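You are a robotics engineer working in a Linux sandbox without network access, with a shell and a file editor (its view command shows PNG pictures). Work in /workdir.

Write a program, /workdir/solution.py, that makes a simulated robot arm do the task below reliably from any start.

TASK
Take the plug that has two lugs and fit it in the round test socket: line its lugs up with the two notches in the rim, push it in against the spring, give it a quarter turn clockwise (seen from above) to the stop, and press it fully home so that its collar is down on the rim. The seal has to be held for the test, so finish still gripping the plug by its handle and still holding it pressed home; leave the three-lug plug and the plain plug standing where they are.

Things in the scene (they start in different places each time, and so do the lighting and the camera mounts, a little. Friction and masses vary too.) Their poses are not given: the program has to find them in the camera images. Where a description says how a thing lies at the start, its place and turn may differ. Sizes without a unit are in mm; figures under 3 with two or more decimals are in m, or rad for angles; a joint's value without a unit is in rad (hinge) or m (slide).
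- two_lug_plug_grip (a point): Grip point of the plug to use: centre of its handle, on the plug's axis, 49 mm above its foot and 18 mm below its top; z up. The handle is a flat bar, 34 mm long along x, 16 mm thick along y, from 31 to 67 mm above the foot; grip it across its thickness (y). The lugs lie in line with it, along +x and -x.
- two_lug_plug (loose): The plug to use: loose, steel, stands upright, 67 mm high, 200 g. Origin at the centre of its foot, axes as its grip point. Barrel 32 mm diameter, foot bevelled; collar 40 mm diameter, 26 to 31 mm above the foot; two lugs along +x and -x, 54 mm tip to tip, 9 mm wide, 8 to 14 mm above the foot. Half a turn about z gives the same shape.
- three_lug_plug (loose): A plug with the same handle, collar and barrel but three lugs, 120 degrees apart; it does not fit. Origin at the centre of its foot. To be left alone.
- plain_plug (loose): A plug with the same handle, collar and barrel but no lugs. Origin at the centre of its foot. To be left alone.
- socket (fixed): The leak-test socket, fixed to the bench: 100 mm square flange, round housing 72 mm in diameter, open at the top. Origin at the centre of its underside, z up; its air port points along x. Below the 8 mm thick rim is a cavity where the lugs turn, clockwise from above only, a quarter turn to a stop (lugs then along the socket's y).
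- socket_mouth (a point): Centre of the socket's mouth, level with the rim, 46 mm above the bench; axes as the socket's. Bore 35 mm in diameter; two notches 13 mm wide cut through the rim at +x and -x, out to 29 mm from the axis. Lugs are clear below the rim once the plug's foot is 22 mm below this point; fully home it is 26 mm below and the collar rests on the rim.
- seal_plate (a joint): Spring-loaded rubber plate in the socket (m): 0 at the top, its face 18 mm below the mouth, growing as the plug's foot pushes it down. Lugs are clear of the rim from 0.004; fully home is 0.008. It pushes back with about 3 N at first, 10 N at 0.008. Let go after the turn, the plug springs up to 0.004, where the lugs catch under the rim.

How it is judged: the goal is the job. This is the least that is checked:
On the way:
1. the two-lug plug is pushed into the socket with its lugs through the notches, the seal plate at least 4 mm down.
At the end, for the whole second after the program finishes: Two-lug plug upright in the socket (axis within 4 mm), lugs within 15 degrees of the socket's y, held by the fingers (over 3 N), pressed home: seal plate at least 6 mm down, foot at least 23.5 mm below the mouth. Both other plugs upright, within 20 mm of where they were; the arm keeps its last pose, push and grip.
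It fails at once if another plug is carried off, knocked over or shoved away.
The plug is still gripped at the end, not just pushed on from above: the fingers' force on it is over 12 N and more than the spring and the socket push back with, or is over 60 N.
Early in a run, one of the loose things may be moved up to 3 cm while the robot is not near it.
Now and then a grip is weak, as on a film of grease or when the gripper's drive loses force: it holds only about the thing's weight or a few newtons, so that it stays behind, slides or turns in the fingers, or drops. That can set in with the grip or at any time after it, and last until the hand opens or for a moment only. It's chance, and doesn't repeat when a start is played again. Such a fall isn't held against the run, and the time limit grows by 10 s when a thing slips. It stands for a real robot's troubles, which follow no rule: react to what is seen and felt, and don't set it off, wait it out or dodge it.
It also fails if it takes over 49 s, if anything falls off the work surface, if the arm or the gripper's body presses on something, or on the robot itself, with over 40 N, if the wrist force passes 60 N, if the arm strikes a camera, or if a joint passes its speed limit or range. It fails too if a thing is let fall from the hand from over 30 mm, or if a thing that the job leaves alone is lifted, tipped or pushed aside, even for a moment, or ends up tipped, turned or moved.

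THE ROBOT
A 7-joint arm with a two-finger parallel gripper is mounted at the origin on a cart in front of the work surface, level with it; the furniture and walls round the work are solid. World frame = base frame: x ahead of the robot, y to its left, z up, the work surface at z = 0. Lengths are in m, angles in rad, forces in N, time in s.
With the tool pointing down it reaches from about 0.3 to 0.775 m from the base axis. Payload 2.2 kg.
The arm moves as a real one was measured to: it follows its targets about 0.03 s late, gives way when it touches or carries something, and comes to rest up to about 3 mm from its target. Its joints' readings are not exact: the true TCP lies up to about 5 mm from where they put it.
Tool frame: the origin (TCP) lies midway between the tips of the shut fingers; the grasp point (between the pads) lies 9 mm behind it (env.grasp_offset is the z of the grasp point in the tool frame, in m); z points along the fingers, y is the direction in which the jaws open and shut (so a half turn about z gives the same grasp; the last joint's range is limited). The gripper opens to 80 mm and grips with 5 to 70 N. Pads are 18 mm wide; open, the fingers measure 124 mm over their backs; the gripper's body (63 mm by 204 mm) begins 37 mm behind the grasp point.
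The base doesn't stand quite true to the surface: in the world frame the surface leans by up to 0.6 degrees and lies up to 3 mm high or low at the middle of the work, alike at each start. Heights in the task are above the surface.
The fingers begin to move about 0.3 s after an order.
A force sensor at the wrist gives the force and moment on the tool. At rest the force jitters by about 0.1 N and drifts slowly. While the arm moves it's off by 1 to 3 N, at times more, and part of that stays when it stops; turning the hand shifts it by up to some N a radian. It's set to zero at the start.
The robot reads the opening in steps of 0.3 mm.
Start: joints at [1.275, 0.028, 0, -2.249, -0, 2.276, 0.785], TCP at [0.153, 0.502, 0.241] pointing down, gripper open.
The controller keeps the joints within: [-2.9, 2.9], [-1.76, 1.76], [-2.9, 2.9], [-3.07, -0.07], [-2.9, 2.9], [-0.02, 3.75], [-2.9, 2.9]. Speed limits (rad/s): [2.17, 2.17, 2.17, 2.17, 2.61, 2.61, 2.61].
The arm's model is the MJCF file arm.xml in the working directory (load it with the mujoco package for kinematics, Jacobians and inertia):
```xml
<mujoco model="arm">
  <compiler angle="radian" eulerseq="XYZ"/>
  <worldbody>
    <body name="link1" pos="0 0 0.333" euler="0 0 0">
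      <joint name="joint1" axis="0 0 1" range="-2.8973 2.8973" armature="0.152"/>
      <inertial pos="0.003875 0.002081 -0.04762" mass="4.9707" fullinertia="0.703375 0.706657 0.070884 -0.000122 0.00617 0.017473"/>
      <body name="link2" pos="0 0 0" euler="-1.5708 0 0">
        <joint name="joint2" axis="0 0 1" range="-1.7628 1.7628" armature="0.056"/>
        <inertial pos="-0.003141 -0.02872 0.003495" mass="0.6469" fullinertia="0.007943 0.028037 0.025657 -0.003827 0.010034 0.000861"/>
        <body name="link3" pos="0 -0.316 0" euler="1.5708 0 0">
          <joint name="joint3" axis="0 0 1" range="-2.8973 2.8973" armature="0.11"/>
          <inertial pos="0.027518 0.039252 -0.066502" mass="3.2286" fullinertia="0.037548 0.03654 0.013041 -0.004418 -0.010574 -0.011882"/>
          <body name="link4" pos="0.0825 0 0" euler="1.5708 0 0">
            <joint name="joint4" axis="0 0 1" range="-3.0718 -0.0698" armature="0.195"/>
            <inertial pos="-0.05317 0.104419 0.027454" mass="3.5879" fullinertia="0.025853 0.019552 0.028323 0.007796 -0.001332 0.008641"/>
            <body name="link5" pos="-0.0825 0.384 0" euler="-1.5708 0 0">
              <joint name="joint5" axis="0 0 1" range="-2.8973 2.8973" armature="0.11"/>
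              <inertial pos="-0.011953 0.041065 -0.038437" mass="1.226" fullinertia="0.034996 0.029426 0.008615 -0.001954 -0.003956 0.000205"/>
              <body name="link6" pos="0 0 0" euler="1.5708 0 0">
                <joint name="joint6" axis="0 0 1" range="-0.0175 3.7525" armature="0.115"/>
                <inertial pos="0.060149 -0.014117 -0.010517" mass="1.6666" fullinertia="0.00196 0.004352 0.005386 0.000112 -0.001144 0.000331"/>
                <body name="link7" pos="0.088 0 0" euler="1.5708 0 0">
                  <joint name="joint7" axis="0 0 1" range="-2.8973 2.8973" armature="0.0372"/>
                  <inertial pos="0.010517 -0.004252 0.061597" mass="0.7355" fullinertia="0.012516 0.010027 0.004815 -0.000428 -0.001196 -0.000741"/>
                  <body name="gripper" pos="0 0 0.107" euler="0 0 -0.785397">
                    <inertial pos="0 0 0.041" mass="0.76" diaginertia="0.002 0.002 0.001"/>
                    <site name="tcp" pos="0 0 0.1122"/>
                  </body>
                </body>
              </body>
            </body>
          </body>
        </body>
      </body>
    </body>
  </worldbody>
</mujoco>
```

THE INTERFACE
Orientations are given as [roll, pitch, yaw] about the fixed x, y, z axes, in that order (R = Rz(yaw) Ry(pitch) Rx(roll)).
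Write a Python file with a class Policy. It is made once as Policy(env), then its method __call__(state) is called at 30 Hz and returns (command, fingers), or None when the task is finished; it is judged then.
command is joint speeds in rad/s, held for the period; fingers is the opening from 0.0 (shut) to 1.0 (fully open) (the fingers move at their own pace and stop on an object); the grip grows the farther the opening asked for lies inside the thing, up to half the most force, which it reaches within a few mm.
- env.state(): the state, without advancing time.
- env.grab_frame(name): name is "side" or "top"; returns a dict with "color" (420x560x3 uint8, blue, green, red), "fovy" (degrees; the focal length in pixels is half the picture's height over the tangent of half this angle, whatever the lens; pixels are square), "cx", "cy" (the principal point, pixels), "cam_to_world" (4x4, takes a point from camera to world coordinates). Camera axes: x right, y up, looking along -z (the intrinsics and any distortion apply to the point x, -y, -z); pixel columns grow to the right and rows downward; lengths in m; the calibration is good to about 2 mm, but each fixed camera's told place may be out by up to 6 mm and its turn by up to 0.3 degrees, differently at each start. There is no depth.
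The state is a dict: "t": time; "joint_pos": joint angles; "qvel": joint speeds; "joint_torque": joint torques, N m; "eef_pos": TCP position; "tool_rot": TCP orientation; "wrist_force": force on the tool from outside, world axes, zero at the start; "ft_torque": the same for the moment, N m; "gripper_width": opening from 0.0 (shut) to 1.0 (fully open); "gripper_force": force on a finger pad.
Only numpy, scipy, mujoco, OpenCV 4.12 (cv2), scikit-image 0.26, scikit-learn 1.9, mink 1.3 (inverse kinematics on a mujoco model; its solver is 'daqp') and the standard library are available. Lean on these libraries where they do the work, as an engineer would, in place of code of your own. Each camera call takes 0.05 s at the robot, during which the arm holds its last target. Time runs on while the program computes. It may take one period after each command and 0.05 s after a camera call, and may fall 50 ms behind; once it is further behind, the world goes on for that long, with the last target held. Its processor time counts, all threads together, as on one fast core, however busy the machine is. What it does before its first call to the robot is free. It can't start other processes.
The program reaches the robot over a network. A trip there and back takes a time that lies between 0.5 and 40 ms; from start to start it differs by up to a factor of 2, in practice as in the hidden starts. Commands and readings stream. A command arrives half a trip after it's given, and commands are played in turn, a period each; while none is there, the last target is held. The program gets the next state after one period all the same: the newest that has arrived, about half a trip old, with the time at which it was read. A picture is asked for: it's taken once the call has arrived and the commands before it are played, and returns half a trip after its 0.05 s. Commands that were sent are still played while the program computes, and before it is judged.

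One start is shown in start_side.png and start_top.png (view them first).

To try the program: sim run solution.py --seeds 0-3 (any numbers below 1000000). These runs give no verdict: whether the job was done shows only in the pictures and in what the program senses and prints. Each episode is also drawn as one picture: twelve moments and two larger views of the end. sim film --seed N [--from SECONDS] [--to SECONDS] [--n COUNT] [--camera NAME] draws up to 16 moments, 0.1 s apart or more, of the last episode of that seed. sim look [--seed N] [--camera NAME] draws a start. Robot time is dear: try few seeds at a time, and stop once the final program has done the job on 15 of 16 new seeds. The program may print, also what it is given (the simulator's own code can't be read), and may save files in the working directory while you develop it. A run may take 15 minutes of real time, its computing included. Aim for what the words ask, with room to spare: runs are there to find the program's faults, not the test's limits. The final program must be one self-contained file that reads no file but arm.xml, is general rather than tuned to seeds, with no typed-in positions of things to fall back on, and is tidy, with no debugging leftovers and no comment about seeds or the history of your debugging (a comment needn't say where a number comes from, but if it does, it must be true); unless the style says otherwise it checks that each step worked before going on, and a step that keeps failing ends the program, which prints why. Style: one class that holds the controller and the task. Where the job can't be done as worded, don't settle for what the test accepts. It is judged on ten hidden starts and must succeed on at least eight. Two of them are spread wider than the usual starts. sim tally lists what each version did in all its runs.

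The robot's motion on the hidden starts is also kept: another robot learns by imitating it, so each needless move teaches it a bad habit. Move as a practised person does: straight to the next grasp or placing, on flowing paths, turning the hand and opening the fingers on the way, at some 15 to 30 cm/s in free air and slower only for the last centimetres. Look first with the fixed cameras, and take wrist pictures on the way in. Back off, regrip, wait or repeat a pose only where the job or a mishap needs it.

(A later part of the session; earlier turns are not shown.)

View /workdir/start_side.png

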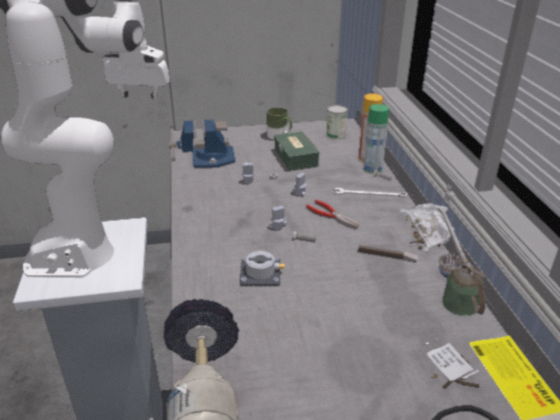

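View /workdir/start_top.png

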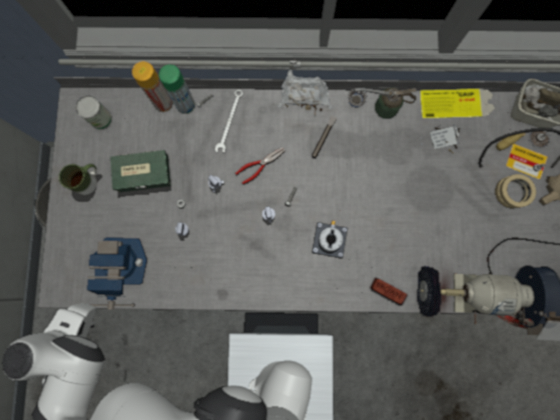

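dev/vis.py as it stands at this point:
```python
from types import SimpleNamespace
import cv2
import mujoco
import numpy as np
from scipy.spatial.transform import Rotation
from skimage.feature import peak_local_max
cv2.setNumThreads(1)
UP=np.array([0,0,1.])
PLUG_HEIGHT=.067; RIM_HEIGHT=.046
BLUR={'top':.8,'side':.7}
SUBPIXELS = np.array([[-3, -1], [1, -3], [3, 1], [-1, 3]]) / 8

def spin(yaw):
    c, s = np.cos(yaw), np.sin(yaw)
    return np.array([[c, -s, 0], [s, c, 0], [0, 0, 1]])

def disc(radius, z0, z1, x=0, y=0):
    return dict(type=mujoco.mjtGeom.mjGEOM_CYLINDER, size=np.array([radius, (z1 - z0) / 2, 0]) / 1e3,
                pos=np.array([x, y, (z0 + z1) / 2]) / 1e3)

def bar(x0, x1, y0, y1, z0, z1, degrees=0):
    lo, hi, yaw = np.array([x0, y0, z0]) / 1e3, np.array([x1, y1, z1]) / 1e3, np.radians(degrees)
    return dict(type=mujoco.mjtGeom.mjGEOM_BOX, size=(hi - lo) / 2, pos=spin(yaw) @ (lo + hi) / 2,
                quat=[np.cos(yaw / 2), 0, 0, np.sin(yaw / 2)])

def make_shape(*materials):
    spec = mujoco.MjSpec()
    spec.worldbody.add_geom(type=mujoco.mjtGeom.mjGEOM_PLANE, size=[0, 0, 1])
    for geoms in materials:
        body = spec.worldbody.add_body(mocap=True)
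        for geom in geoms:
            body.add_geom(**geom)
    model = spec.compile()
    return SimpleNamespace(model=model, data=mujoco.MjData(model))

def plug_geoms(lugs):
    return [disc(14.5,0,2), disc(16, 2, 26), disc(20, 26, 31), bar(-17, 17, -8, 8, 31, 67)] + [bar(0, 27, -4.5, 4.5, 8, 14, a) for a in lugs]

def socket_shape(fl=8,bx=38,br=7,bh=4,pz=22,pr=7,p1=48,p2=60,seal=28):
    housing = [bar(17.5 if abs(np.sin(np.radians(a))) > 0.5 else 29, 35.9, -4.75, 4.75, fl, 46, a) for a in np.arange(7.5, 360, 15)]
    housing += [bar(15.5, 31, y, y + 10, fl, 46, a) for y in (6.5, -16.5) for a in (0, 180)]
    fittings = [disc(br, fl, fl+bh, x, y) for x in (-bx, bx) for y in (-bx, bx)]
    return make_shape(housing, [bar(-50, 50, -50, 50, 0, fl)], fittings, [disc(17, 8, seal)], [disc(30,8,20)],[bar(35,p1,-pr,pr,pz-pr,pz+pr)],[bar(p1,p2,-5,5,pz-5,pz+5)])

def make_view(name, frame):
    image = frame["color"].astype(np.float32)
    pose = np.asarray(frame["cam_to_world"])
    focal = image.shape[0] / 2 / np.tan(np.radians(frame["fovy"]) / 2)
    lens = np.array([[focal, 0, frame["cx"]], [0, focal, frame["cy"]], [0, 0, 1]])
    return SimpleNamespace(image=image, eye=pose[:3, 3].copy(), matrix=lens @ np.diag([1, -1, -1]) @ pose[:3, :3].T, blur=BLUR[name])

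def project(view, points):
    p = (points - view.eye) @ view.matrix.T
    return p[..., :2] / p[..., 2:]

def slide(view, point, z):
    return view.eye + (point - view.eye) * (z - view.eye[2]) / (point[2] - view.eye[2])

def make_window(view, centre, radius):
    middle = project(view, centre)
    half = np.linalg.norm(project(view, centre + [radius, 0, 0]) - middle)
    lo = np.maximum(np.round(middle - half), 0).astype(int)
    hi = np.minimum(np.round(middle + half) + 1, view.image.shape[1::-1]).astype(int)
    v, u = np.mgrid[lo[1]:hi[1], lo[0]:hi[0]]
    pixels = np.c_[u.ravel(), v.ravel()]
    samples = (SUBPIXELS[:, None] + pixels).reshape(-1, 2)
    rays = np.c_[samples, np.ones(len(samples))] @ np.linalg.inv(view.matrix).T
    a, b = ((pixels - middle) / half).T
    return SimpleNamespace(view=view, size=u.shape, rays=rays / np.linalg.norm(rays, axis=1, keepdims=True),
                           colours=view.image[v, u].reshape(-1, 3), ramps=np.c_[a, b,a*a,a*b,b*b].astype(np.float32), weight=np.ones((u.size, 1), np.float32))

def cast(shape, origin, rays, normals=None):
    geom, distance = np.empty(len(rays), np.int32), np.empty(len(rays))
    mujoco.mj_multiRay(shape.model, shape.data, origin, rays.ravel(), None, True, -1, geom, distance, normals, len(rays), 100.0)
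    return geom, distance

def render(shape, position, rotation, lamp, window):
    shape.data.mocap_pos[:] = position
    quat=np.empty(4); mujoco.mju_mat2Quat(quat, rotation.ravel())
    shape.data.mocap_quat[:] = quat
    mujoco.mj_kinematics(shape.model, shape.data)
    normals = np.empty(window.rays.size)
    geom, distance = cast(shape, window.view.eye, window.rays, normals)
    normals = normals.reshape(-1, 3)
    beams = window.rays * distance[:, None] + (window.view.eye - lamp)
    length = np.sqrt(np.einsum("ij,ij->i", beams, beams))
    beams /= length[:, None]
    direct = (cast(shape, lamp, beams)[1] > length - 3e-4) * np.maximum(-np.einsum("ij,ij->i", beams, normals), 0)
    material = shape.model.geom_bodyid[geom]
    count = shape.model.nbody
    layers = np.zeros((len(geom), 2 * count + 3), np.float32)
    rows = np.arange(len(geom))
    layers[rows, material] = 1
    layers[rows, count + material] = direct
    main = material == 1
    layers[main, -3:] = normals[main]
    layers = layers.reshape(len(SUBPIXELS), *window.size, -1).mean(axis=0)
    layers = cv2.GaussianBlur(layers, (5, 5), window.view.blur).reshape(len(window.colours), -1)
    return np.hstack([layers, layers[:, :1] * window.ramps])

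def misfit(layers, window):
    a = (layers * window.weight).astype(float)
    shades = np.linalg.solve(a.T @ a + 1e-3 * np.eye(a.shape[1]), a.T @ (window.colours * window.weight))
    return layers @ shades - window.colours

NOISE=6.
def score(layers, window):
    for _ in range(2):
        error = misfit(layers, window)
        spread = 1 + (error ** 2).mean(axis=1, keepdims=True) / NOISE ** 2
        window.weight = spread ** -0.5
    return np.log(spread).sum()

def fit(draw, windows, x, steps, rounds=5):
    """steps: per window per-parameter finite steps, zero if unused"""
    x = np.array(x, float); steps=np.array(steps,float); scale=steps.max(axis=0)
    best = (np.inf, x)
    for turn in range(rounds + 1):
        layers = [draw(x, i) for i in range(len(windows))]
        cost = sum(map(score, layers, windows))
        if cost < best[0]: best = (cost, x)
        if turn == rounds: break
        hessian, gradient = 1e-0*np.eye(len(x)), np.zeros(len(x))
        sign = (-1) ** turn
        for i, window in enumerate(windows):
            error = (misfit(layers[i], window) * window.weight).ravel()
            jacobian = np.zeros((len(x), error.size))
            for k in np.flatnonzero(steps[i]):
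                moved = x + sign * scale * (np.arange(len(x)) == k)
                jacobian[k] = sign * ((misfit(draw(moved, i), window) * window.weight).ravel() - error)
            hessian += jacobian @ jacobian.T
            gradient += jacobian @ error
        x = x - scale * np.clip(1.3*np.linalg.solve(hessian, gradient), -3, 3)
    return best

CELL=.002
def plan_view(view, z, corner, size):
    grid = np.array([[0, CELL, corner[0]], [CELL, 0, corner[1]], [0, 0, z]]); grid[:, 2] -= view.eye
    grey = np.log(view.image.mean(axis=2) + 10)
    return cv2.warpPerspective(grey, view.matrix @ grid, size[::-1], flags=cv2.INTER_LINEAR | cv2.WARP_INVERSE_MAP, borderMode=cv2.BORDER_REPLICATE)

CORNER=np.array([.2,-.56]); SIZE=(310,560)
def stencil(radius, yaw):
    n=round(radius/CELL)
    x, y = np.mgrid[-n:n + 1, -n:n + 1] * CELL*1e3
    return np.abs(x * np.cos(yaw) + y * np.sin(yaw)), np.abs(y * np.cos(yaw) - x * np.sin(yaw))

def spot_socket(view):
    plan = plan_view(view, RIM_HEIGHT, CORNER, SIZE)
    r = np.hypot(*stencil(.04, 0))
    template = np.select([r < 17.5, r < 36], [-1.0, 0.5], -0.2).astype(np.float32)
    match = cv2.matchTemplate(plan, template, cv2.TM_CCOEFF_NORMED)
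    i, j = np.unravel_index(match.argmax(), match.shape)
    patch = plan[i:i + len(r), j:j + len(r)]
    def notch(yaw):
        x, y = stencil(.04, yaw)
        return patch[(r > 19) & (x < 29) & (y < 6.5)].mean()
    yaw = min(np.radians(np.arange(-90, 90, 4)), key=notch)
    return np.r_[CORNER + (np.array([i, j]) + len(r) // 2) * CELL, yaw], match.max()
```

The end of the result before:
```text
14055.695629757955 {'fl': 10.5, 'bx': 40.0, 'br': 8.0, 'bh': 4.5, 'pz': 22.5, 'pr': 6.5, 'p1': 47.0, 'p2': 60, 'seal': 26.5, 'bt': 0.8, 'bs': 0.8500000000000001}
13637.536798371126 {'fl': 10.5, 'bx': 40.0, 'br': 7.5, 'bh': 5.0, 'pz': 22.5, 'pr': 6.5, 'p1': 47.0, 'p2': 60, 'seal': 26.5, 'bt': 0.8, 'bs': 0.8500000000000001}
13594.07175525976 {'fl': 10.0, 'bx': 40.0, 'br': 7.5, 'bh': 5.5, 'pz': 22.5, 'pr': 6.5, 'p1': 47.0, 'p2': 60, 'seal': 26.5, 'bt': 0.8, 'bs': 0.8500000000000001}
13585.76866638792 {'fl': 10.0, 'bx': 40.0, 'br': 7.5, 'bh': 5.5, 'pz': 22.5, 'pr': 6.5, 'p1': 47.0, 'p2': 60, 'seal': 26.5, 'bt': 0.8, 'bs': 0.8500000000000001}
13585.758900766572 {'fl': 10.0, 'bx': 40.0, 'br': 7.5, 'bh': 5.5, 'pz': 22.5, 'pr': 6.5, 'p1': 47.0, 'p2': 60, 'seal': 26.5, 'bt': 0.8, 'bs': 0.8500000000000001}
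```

```bash
cd /workdir/dev; python - <<'E'
s=open('vis.py').read()
a=s.index('def make_shape');b=s.index('def make_view')
s=s[:a]+'''
def plug_shape(*lugs):
    return {"steel": [disc(14.5,0,2), disc(16, 2, 26), disc(20, 26, 31), bar(-17, 17, -8, 8, 31, 67)] + [bar(0, 27, -4.5, 4.5, 8, 14, a) for a in lugs]}

SHAPES = {"two": plug_shape(0,180), "three": plug_shape(0,120,240), "three turned": plug_shape(60,180,300), "plain": plug_shape(),
 "socket": {"housing": [bar(17.5 if 30 < a % 180 < 150 else 29, 35.9, -4.75, 4.75, 10, 46, a) for a in np.arange(7.5, 360, 15)]
   + [bar(15.5, 31, y, y + 10, 10, 46, a) for y in (6.5, -16.5) for a in (0, 180)],
   "flange": [bar(-50, 50, -50, 50, 0, 10)], "fittings": [disc(7.5, 10, 15, x, y) for x in (-40, 40) for y in (-40, 40)]+[bar(35,47,-6.5,6.5,16,29)],
   "seal": [disc(17,10,27)], "floor":[disc(30,10,20)], "cap":[bar(47,60,-5,5,17.5,27.5)]}}
from functools import cache
@cache
def make_scene(kinds):
    spec = mujoco.MjSpec()
    spec.worldbody.add_geom(type=mujoco.mjtGeom.mjGEOM_PLANE, size=[0, 0, 1])
    numbers, material = {"bench": 0}, [0]
    for kind in kinds:
        body = spec.worldbody.add_body(mocap=True)
        for name, geoms in SHAPES[kind].items():
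            for geom in geoms:
                body.add_geom(**geom)
                material.append(numbers.setdefault(name, len(numbers)))
    model = spec.compile()
    return SimpleNamespace(model=model, data=mujoco.MjData(model), material=np.array(material), count=len(numbers))

'''+s[b:]
a=s.index('def render');b=s.index('    mujoco.mj_kinematics')
s=s[:a]+'''def render(things, lamp, window):
    shape = make_scene(tuple(kind for kind, _, _ in things))
    for i, (_, position, rotation) in enumerate(things):
        shape.data.mocap_pos[i] = position
        mujoco.mju_mat2Quat(shape.data.mocap_quat[i], rotation.ravel())
'''+s[b:]
s=s.replace('shape.model.geom_bodyid[geom]','shape.material[geom]').replace('shape.model.nbody','shape.count').replace("'side':.7","'side':.8")
s+='''
def template(view, kind, yaw, z, radius, tones):
    at = np.r_[.5,.1,0]
    w = make_window(view, at+z*UP, radius*1.2)
'''
open('vis.py','w').write(s)
E
cat > t3.py <<'E'
from vis import *
import pickle,time
from scipy import ndimage
rows=[]
for s in (1,2,7,10,11,17):
    st,fr=pickle.load(open(f's{s}.pkl','rb'))
    V=[make_view(n,fr[0][n]) for n in('top','side')]
    r=[]
    for v in V:
        bg=cv2.medianBlur(v.image.astype(np.uint8),31).astype(np.float32)
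        v.image=(v.image+10)/(bg+10)*110-10
        r.append((plan_view(v,.035,CORNER,SIZE)-np.log(110))*350+128)
    rows.append(np.hstack(r)[::-1])
cv2.imwrite('z.png',np.clip(np.hstack([np.vstack(rows[:3]),np.vstack(rows[3:])]),0,255))
E
python t3.py
```

View /workdir/dev/z.png

```text
[ WARN:0@0.684] global loadsave.cpp:1063 imwrite_ Unsupported depth image for selected encoder is fallbacked to CV_8U.
```

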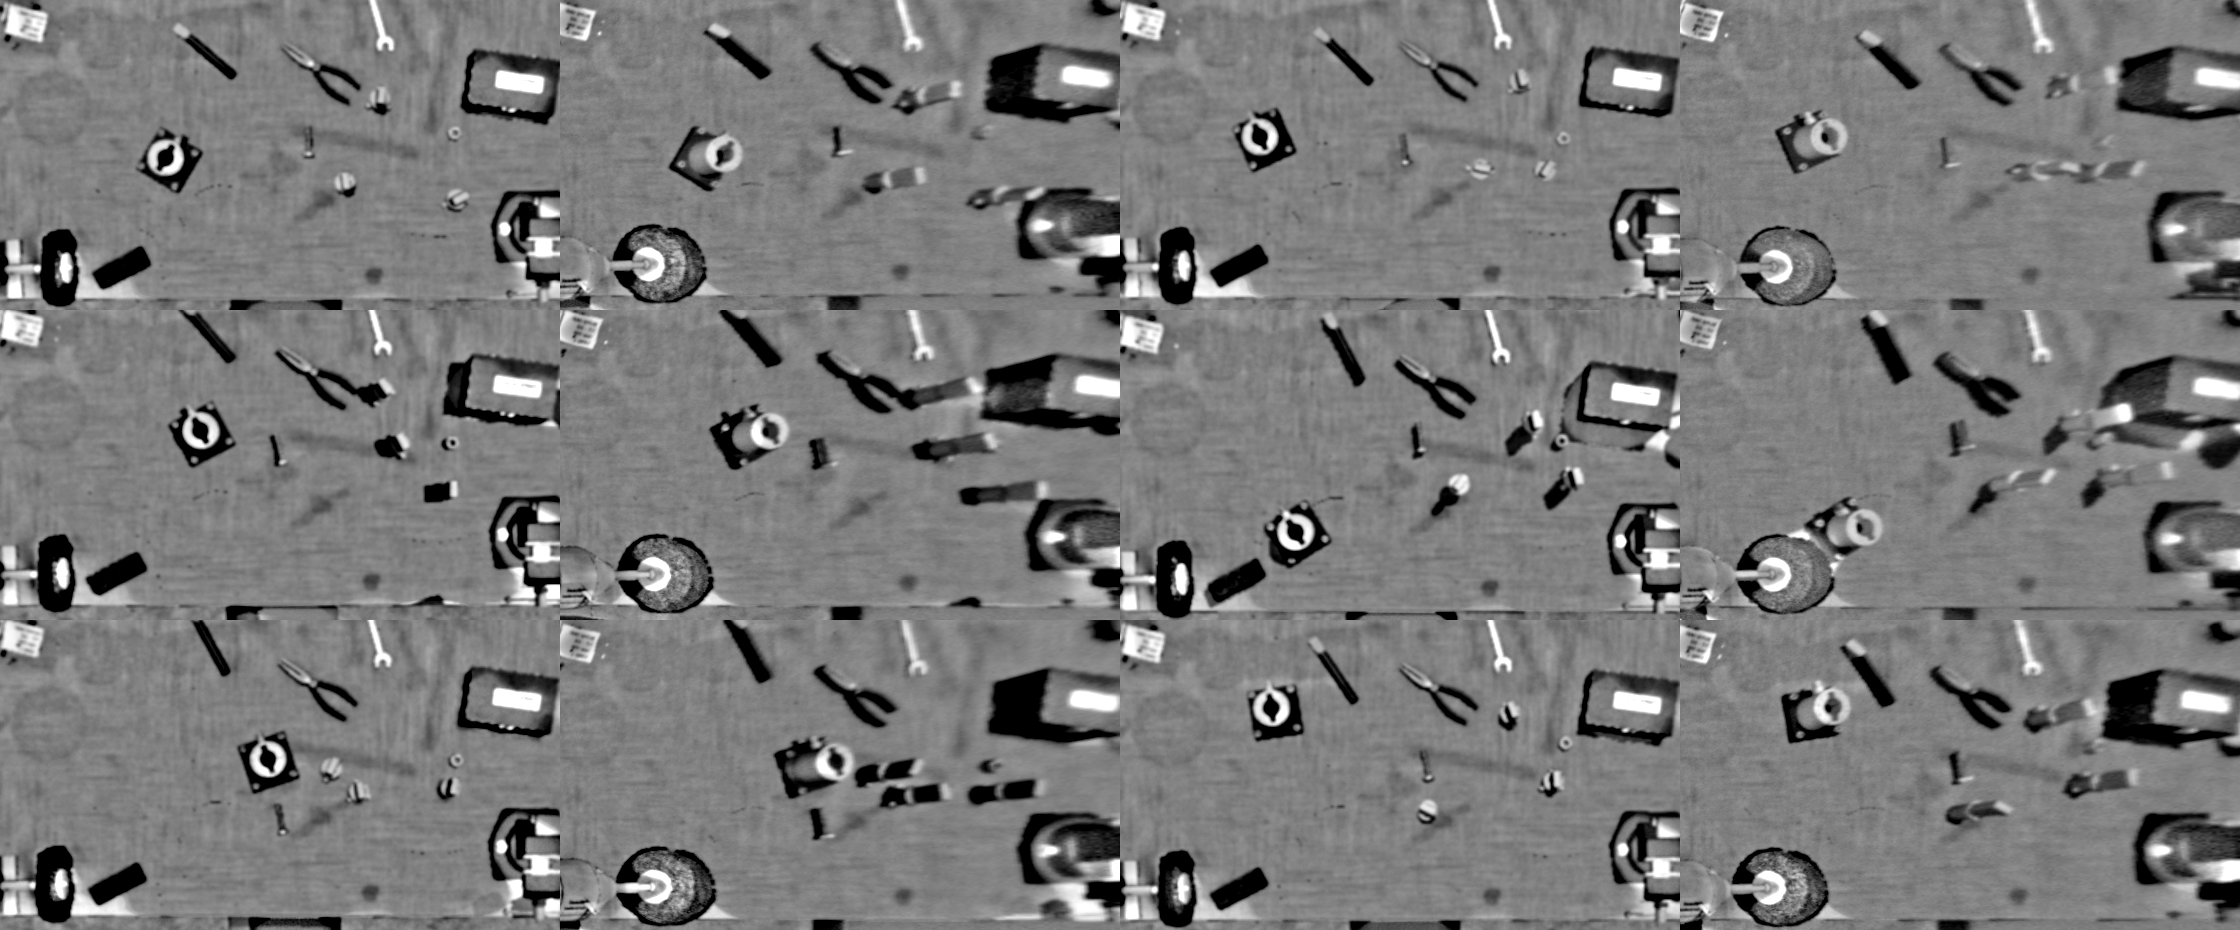

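```bash
cd /workdir/dev; python - <<'E'
s=open('vis.py').read()
s=s[:s.index('def template(')]
s+='''
def search(view, kind, near, rotations, lamp, reach, centre_height, radius):
    centre = near + centre_height * UP
    window, region = make_window(view, centre, radius), make_window(view, centre, radius + reach)
    grey = region.colours.mean(axis=1).reshape(region.size)
    level=np.median(grey); grey=np.clip(grey,.6*level,1.5*level)
    found=[]
    for rotation in rotations:
        layers = render([(kind, near, rotation)], lamp, window)
        if kind=='socket':
            tones=np.r_[.6,.8,.5,.8,.2,.4,.8, .4,.5,.2,.4,.05,.1,.4]
        else: tones=np.r_[.7,.85,.3,.45]
        picture = (layers[:, :len(tones)] @ tones.astype(np.float32)).reshape(window.size)
        match = cv2.matchTemplate(grey, picture, cv2.TM_CCOEFF_NORMED)
        _, peak, _, corner = cv2.minMaxLoc(match)
        pixel = project(view, centre) + corner + region.corner - window.corner
        point = slide(view, view.eye + np.linalg.solve(view.matrix, np.r_[pixel, 1]), centre[2])
        found.append((peak, point - centre_height * UP))
    return found

def bright_spots(view):
    image=view.image
    ratio = np.log((image + 10) / (cv2.medianBlur(image.astype(np.uint8), 41) + np.float32(10)))
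    bright = np.clip(ratio.min(axis=2)-.03, 0, 0.12) * (np.ptp(ratio, axis=2) < 0.2)
    bright = cv2.GaussianBlur(bright, (0, 0), 3)-cv2.GaussianBlur(bright, (0, 0), 10)
    spots=[]
    for v,u in peak_local_max(bright, min_distance=8, threshold_abs=0.02):
        p = slide(view, view.eye + np.linalg.solve(view.matrix, [u,v, 1]), .05)*[1,1,0]
        if p[0]>.24 and .27<np.hypot(*p[:2])<.8: spots.append(p)
    return spots
'''
s=s.replace('view=view, size','view=view, corner=lo, size')
open('vis.py','w').write(s)
E
cat > t4.py <<'E'
from vis import *
import pickle,time
X=pickle.load(open('sock.pkl','rb'));out={}
for s in range(20):
    st,fr=pickle.load(open(f's{s}.pkl','rb'))
    V=[make_view(n,fr[0][n]) for n in('top','side')]
    x=X[s];c=np.r_[x[:2],0];lamp=c+20*np.r_[x[5:7],1]
    t=time.process_time()
    pk,cs=search(V[1],'socket',c,[spin(x[4])],lamp,.025,.035,.045)[0]
    off=cs-c;Y=np.radians(np.arange(0,180,22.5));R=[spin(y) for y in Y];C=[]
    sp=[p for p in bright_spots(V[0]) if np.linalg.norm(p-c)>.065]
    for k,p in enumerate(sp):
        f=search(V[0],'plain',p,R,lamp,.015,.035,.04)
        i=np.argmax([a[0] for a in f])
        g=search(V[1],'plain',f[i][1]+off,R,lamp,.008,.033,.05)
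        j=np.argmax([a[0]+b[0] for a,b in zip(f,g)])
        C.append((f[j][0]+g[j][0],f[j][0],g[j][0],k,f[j][1],g[j][1],Y[j]))
    C.sort(key=lambda a:-a[0]);out[s]=(C[:3],cs)
    print(s,round(pk,2),(off*1e3).round()[:2],len(sp),[(round(a[1],2),round(a[2],2),a[3]) for a in C[:5]],round(time.process_time()-t,2))
pickle.dump(out,open('cand.pkl','wb'))
E
cat > t5.py <<'E'
from vis import *
import pickle,time
X=pickle.load(open('sock.pkl','rb'));CC=pickle.load(open('cand.pkl','rb'));rows=[]
for s in range(20):
    st,fr=pickle.load(open(f's{s}.pkl','rb'))
    V=[make_view(n,fr[0][n]) for n in('top','side')]
    print(s,X[s][[0,1,5,6]].round(2));r=[]
    for C in CC[s][0]:
        t=time.process_time()
        W=[make_window(V[0],C[4]+.03*UP,.045),make_window(V[1],C[5]+.03*UP,.05)]
        def mk(kind): return lambda x,i:render([(kind,np.r_[x[2*i:2*i+2],0],spin(x[4]))]+[('plain',o[4+i],spin(o[6])) for o in CC[s][0] if o is not C],C[4]+3*np.r_[x[5:7],1],W[i])
        a=.001;stp=[[a,a,0,0,.06,.04,.04],[0,0,a,a,.06,.04,.04]]
        c,x=fit(mk('plain'),W,np.r_[C[4][:2],C[5][:2],C[6],X[s][5:]],stp,7)
        K=['two','three','three turned','plain'];F=[fit(mk(k),W,x,stp,3) for k in K];cs=np.array([f[0] for f in F]);b=cs.argmin();x=F[b][1]
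        print('   ',K[b].ljust(12),int(cs.min()),(cs-cs.min()).round(),(x[:2]*1e3).round(),((x[2:4]-x[:2])*1e3).round(1),np.degrees([C[6],x[4]]).round(),x[5:].round(2),round(time.process_time()-t,2))
        for i,w in enumerate(W):
            e=misfit(mk(K[b])(x,i),w)
            r+=[cv2.resize(np.clip(k,0,255).reshape(*w.size,3).astype(np.uint8),(110,110),interpolation=0) for k in(w.colours,w.colours+e,128+3*e)]
    rows.append(np.hstack(r))
cv2.imwrite('z.png',np.vstack(rows[:12]))
E
export OPENBLAS_NUM_THREADS=1; python t4.py; python t5.py
```

View /workdir/dev/z.png

```text
Traceback (most recent call last):
  File "/workdir/dev/t4.py", line 15, in <module>
    g=search(V[1],'plain',f[i][1]+off,R,lamp,.008,.033,.05)
  File "/workdir/dev/vis.py", line 170, in search
    window, region = make_window(view, centre, radius), make_window(view, centre, radius + reach)
                     ~~~~~~~~~~~^^^^^^^^^^^^^^^^^^^^^^
  File "/workdir/dev/vis.py", line 69, in make_window
    v, u = np.mgrid[lo[1]:hi[1], lo[0]:hi[0]]
           ~~~~~~~~^^^^^^^^^^^^^^^^^^^^^^^^^^
ValueError: negative dimensions are not allowed
Traceback (most recent call last):
  File "/workdir/dev/t5.py", line 3, in <module>
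    X=pickle.load(open('sock.pkl','rb'));CC=pickle.load(open('cand.pkl','rb'));rows=[]
                                                        ~~~~^^^^^^^^^^^^^^^^^
FileNotFoundError: [Errno 2] No such file or directory: 'cand.pkl'
```

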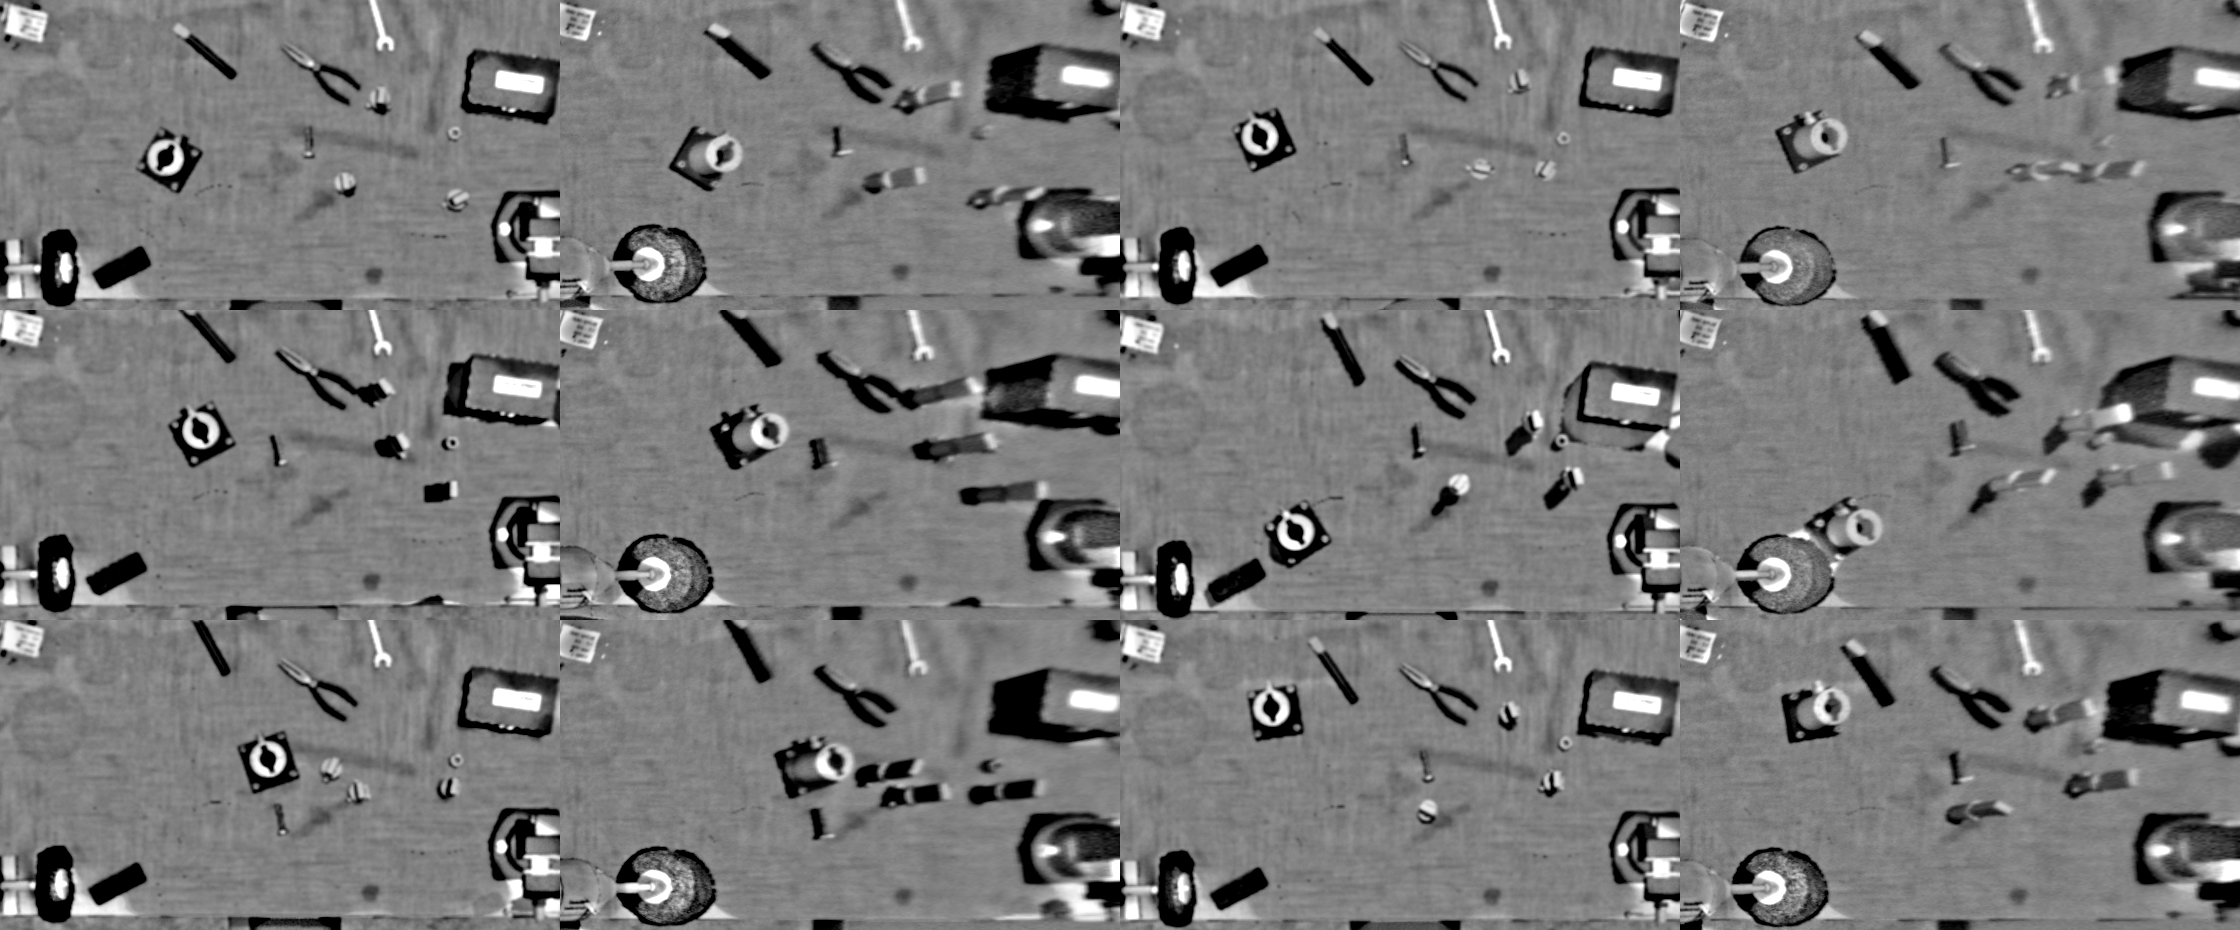

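```bash
cd /workdir/dev; python - <<'E'
s=open('vis.py').read()
s=s.replace('np.maximum(np.round(middle - half), 0)','np.round(middle - half)').replace('np.minimum(np.round(middle + half) + 1, view.image.shape[1::-1])','np.round(middle + half+1)').replace('view.image[v, u]','view.image[v.clip(0,419), u.clip(0,559)]')
open('vis.py','w').write(s)
E
export OPENBLAS_NUM_THREADS=1; python t4.py; python t5.py
```

View /workdir/dev/z.png

```text
0 0.96 [-6. -2.] 20 [(0.74, 0.89, 1), (0.82, 0.75, 14), (0.79, 0.68, 11), (0.61, 0.27, 16), (0.36, 0.37, 5)] 0.58
1 0.96 [  6. -16.] 18 [(0.8, 0.85, 8), (0.76, 0.7, 11), (0.7, 0.33, 10), (0.63, 0.19, 9), (0.44, 0.29, 16)] 0.51
2 0.94 [-1.  4.] 20 [(0.91, 0.77, 10), (0.92, 0.69, 15), (0.86, 0.67, 11), (0.44, 0.52, 2), (0.54, 0.33, 13)] 0.58
3 0.94 [ 2. -0.] 20 [(0.78, 0.83, 10), (0.68, 0.87, 11), (0.66, 0.72, 15), (0.54, 0.28, 18), (0.49, 0.29, 13)] 0.6
4 0.96 [ 4. -5.] 20 [(0.82, 0.89, 4), (0.75, 0.88, 12), (0.66, 0.48, 11), (0.61, 0.29, 5), (0.58, 0.21, 16)] 0.61
5 0.9 [1. 4.] 18 [(0.72, 0.73, 5), (0.63, 0.69, 12), (0.64, 0.63, 10), (0.63, 0.32, 6), (0.55, 0.23, 17)] 0.48
6 0.94 [5. 8.] 17 [(0.89, 0.93, 5), (0.89, 0.88, 6), (0.84, 0.42, 2), (0.61, 0.3, 13), (0.43, 0.32, 11)] 0.47
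7 0.89 [-5.  1.] 20 [(0.69, 0.84, 13), (0.79, 0.68, 11), (0.62, 0.71, 12), (0.49, 0.45, 9), (0.49, 0.16, 8)] 0.63
8 0.96 [ 1. -8.] 19 [(0.88, 0.89, 4), (0.82, 0.91, 12), (0.79, 0.39, 10), (0.55, 0.32, 6), (0.46, 0.2, 16)] 0.54
9 0.94 [-12.  -2.] 21 [(0.66, 0.76, 14), (0.61, 0.78, 4), (0.74, 0.41, 10), (0.53, 0.43, 11), (0.56, 0.12, 12)] 0.69
10 0.92 [-1.  7.] 17 [(0.78, 0.69, 9), (0.76, 0.69, 10), (0.72, 0.3, 11), (0.46, 0.33, 13), (0.58, 0.13, 6)] 0.54
11 0.93 [8. 6.] 15 [(0.88, 0.73, 0), (0.82, 0.61, 7), (0.65, 0.35, 14), (0.8, 0.11, 5), (0.65, 0.16, 11)] 0.46
12 0.93 [-6. -3.] 18 [(0.92, 0.88, 1), (0.88, 0.87, 6), (0.81, 0.72, 11), (0.54, 0.11, 8), (0.42, 0.21, 12)] 0.57
13 0.93 [-7.  2.] 18 [(0.86, 0.83, 0), (0.89, 0.68, 11), (0.87, 0.7, 6), (0.47, 0.16, 1), (0.49, 0.12, 12)] 0.54
14 0.92 [ -2. -16.] 16 [(0.6, 0.71, 4), (0.47, 0.65, 10), (0.6, 0.4, 14), (0.44, 0.47, 3), (0.48, 0.33, 1)] 0.49
15 0.93 [-1. -4.] 16 [(0.79, 0.81, 11), (0.82, 0.76, 7), (0.84, 0.48, 4), (0.63, 0.29, 3), (0.45, 0.25, 0)] 0.52
16 0.94 [ 5. -1.] 16 [(0.85, 0.87, 1), (0.78, 0.88, 6), (0.84, 0.77, 9), (0.5, 0.42, 7), (0.4, 0.21, 13)] 0.52
17 0.93 [  2. -12.] 18 [(0.87, 0.87, 1), (0.84, 0.87, 8), (0.89, 0.61, 9), (0.49, 0.45, 7), (0.57, 0.36, 15)] 0.5
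18 0.92 [-3.  1.] 19 [(0.83, 0.88, 12), (0.55, 0.87, 11), (0.64, 0.48, 14), (0.52, 0.22, 18), (0.31, 0.41, 3)] 0.57
19 0.93 [-4. -9.] 18 [(0.85, 0.89, 7), (0.74, 0.47, 12), (0.73, 0.43, 14), (0.36, 0.4, 2), (0.51, 0.13, 4)] 0.6
0 [ 0.62 -0.27  0.02  0.1 ]
    two          553 [  0. 208. 104. 124.] [470. 143.] [-7.9 -4. ] [ 0. 13.] [-0.    0.16] 0.37
    three turned 646 [100. 222.   0.  50.] [533. 355.] [-9.  -4.5] [135. 135.] [-0.01  0.16] 0.27
    plain        771 [112. 172. 138.   0.] [634. 206.] [-8.9 -4.6] [158. 154.] [-0.01  0.15] 0.29
1 [ 0.5  -0.23  0.04 -0.14]
    plain        590 [110. 155. 147.   0.] [455. 129.] [  6.7 -17.9] [ 0. -9.] [ 0.12 -0.18] 0.31
    three        698 [172.   0. 257. 130.] [622. 199.] [  6.3 -18.9] [0. 3.] [ 0.13 -0.18] 0.3
    two          1024 [  0. 161.  62.  63.] [421. 353.] [  6.9 -19. ] [68. 64.] [ 0.12 -0.18] 0.3
2 [ 0.58 -0.16  0.02  0.4 ]
    two          917 [  0.  55. 137. 119.] [551. 239.] [-3.9  4.9] [158. 153.] [0.05 0.49] 0.31
    plain        821 [224. 152. 138.   0.] [457. 338.] [-3.2  4.3] [ 0. -1.] [0.03 0.5 ] 0.31
    three turned 913 [174. 203.   0.  74.] [658. 205.] [-2.1  5.3] [135. 145.] [0.02 0.49] 0.29
3 [ 0.38 -0.19 -0.05 -0.05]
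    three        715 [138.   0. 237.  78.] [471.  95.] [  2.8 -10.6] [ 0. -3.] [-0.07 -0.06] 0.31
    plain        539 [ 46. 105. 101.   0.] [485. 265.] [  3.1 -14.3] [45. 54.] [-0.05 -0.04] 0.28
    two          614 [  0. 166. 110.  55.] [657. 205.] [  0.8 -11.6] [68. 68.] [-0.04 -0.01] 0.28
4 [ 0.58 -0.15  0.03  0.03]
    plain        678 [110. 171. 120.   0.] [502. 101.] [ 3.1 -7. ] [ 0. -1.] [0.02 0.03] 0.34
    two          588 [  0. 162. 142.  81.] [481. 297.] [-0.1 -5.4] [158. 149.] [0.04 0.02] 0.29
    three        1051 [132.   0. 200. 134.] [609. 238.] [ 0.6 -7.1] [ 0. 10.] [0.01 0.01] 0.29
5 [ 0.61 -0.26 -0.05 -0.16]
    two          741 [  0. 225.  44.  71.] [495. 238.] [-2.9  4.4] [45. 53.] [-0.15 -0.14] 0.29
    plain        750 [ 94. 154.  92.   0.] [661. 213.] [-1.5  5.6] [22. 23.] [-0.06 -0.12] 0.3
    three turned 780 [141. 293.   0. 119.] [431. 284.] [-2.2  4.5] [158. 167.] [-0.1  -0.16] 0.29
6 [ 0.58 -0.14  0.08 -0.02]
    plain        395 [ 81. 133. 127.   0.] [485. 306.] [6.9 2.3] [45. 47.] [ 0.19 -0.01] 0.27
    two          641 [  0.  89. 126.  49.] [557.  72.] [5.3 3.6] [158. 165.] [ 0.14 -0.02] 0.28
    three        1092 [109.   0. 161.  94.] [631. 240.] [5.8 3.1] [45. 35.] [ 0.17 -0.01] 0.26
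7 [ 0.54 -0.02  0.03 -0.  ]
    plain        595 [ 55. 177.  55.   0.] [482. 341.] [-5.9 -3.9] [ 0. 10.] [0.   0.01] 0.27
    two          1155 [  0. 230.  59.  87.] [522. 102.] [-5.2 -0.1] [22. 30.] [-0.   -0.03] 0.31
    three        878 [182.   0. 308. 153.] [475. 158.] [-5.7 -1.6] [ 0. -9.] [0.04 0.03] 0.3
8 [ 0.42 -0.19 -0.02  0.05]
    two          843 [  0. 185.  98.  14.] [494. 119.] [  1.  -13.4] [68. 70.] [-0.04  0.11] 0.28
    plain        509 [135. 204. 173.   0.] [497. 328.] [  1.1 -16. ] [158. 164.] [-0.06  0.06] 0.27
    three turned 1286 [200. 311.   0. 130.] [649. 241.] [  0.8 -16.7] [158. 164.] [-0.07  0.08] 0.26
9 [ 0.49 -0.23 -0.05 -0.06]
    two          685 [  0. 151. 118.  53.] [488. 423.] [-16.1  -0.4] [22. 12.] [0.2  0.02] 0.26
    three turned 792 [127. 314.   0. 179.] [471. 106.] [-14.9  -1.6] [158. 155.] [ 0.18 -0.01] 0.28
    plain        1309 [ 44. 180. 130.   0.] [616. 256.] [-16.6  -0.7] [22. 20.] [0.2  0.01] 0.26
10 [ 0.54 -0.28 -0.1  -0.12]
    plain        408 [48. 65. 45.  0.] [478. 289.] [-3.   7.2] [22. 36.] [-0.12 -0.17] 0.29
    two          551 [  0. 141.  48.  48.] [481. 160.] [-3.2  9. ] [ 90. 101.] [-0.11 -0.16] 0.3
    three turned 772 [ 86. 138.   0.  68.] [657. 239.] [-2.   6.2] [158. 166.] [-0.09 -0.18] 0.27
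11 [ 0.37 -0.21  0.25  0.26]
    plain        530 [ 55. 108. 181.   0.] [470. 117.] [7.5 4.6] [45. 45.] [0.56 0.45] 0.3
    three        489 [ 85.   0. 211. 110.] [482. 347.] [5.2 4.7] [  0. -15.] [0.5 0.5] 0.27
    three        1992 [ 7.  0. 94. 42.] [394. 517.] [16.8 24.4] [112.  99.] [0.31 0.73] 0.26
12 [ 0.54 -0.16 -0.02 -0.11]
    plain        782 [132. 183. 133.   0.] [470. 173.] [-8.  -7.4] [0. 3.] [-0.02 -0.16] 0.3
    two          623 [  0. 184. 158. 128.] [403. 221.] [-8.9 -8.3] [158. 166.] [-0.03 -0.19] 0.3
    three        922 [146.   0. 199. 131.] [646. 219.] [-9.2 -7.6] [0. 0.] [-0.06 -0.16] 0.27
13 [ 0.55 -0.21  0.04 -0.03]
    three        807 [194.   0. 237. 137.] [497. 149.] [-6.5 -1.6] [45. 45.] [ 0.01 -0.05] 0.29
    plain        839 [ 23. 131.  59.   0.] [619. 221.] [-6.9 -3.8] [ 0. 10.] [-0.01 -0.06] 0.28
    two          615 [  0. 204.  38.  79.] [450. 299.] [-6.6 -3.4] [45. 44.] [-0.03 -0.09] 0.28
14 [ 0.48 -0.11  0.02  0.24]
    two          873 [  0. 144.  42.  40.] [454. 166.] [  1.1 -17. ] [45. 42.] [0.03 0.22] 0.33
    plain        630 [44. 70. 70.  0.] [473. 334.] [ -1.6 -20.3] [ 0. -8.] [0.25 0.04] 0.3
    three        2321 [45.  0. 73. 29.] [256. 621.] [1.7 4.1] [112. 122.] [-0.13  0.21] 0.26
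15 [ 0.46 -0.18 -0.05 -0.12]
    two          621 [  0. 191. 106.  74.] [444. 182.] [-1.  -9.8] [158. 158.] [-0.03 -0.21] 0.29
    three        586 [221.   0. 271. 137.] [473. 326.] [ -0.5 -12.1] [22. 31.] [-0.04 -0.24] 0.28
    plain        1312 [ 78. 108. 112.   0.] [655. 251.] [ -2.  -12.9] [45. 45.] [-0.03 -0.18] 0.27
16 [ 0.51 -0.16  0.07 -0.07]
    plain        672 [107. 103. 158.   0.] [473. 104.] [ 4.4 -5.2] [45. 60.] [ 0.11 -0.1 ] 0.29
    two          527 [  0. 265. 107. 105.] [398. 248.] [ 3.7 -5.8] [135. 132.] [ 0.13 -0.13] 0.28
    three        732 [175.   0. 257. 171.] [632. 205.] [ 3.3 -4.8] [0. 1.] [ 0.09 -0.12] 0.26
17 [ 0.64 -0.26  0.14  0.05]
    plain        682 [ 99. 154. 156.   0.] [439.  54.] [ -0.2 -14.7] [112. 114.] [ 0.17 -0.  ] 0.33
    three        509 [ 74.   0. 172.  86.] [497. 307.] [ -0.7 -18.5] [ 0. -1.] [0.14 0.01] 0.27
    two          632 [  0. 100. 101.  22.] [633. 221.] [ -2.1 -17.9] [158. 160.] [ 0.13 -0.  ] 0.27
18 [ 0.49 -0.05 -0.07  0.02]
    plain        732 [ 76. 189. 100.   0.] [509.  81.] [-3.9  2.2] [135. 137.] [-0.14  0.03] 0.29
    three        581 [179.   0. 260. 122.] [489. 255.] [-3.8  4.1] [22. 25.] [-0.15  0.02] 0.27
    two          1257 [  0. 221.  64.  98.] [669. 256.] [-3.1  4.2] [22. 28.] [-0.14  0.03] 0.3
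19 [ 0.51 -0.    0.04  0.06]
    plain        525 [ 84. 142. 126.   0.] [446. 173.] [-2.4 -9.3] [22. 26.] [-0.01  0.05] 0.33
    two          784 [  0. 160.  69.  57.] [461. 388.] [ -2.8 -11.7] [22. 25.] [-0.08 -0.  ] 0.3
    three turned 774 [ 88. 150.   0.  58.] [677. 243.] [ -3.9 -12.3] [158. 164.] [-0.04 -0.07] 0.26
```

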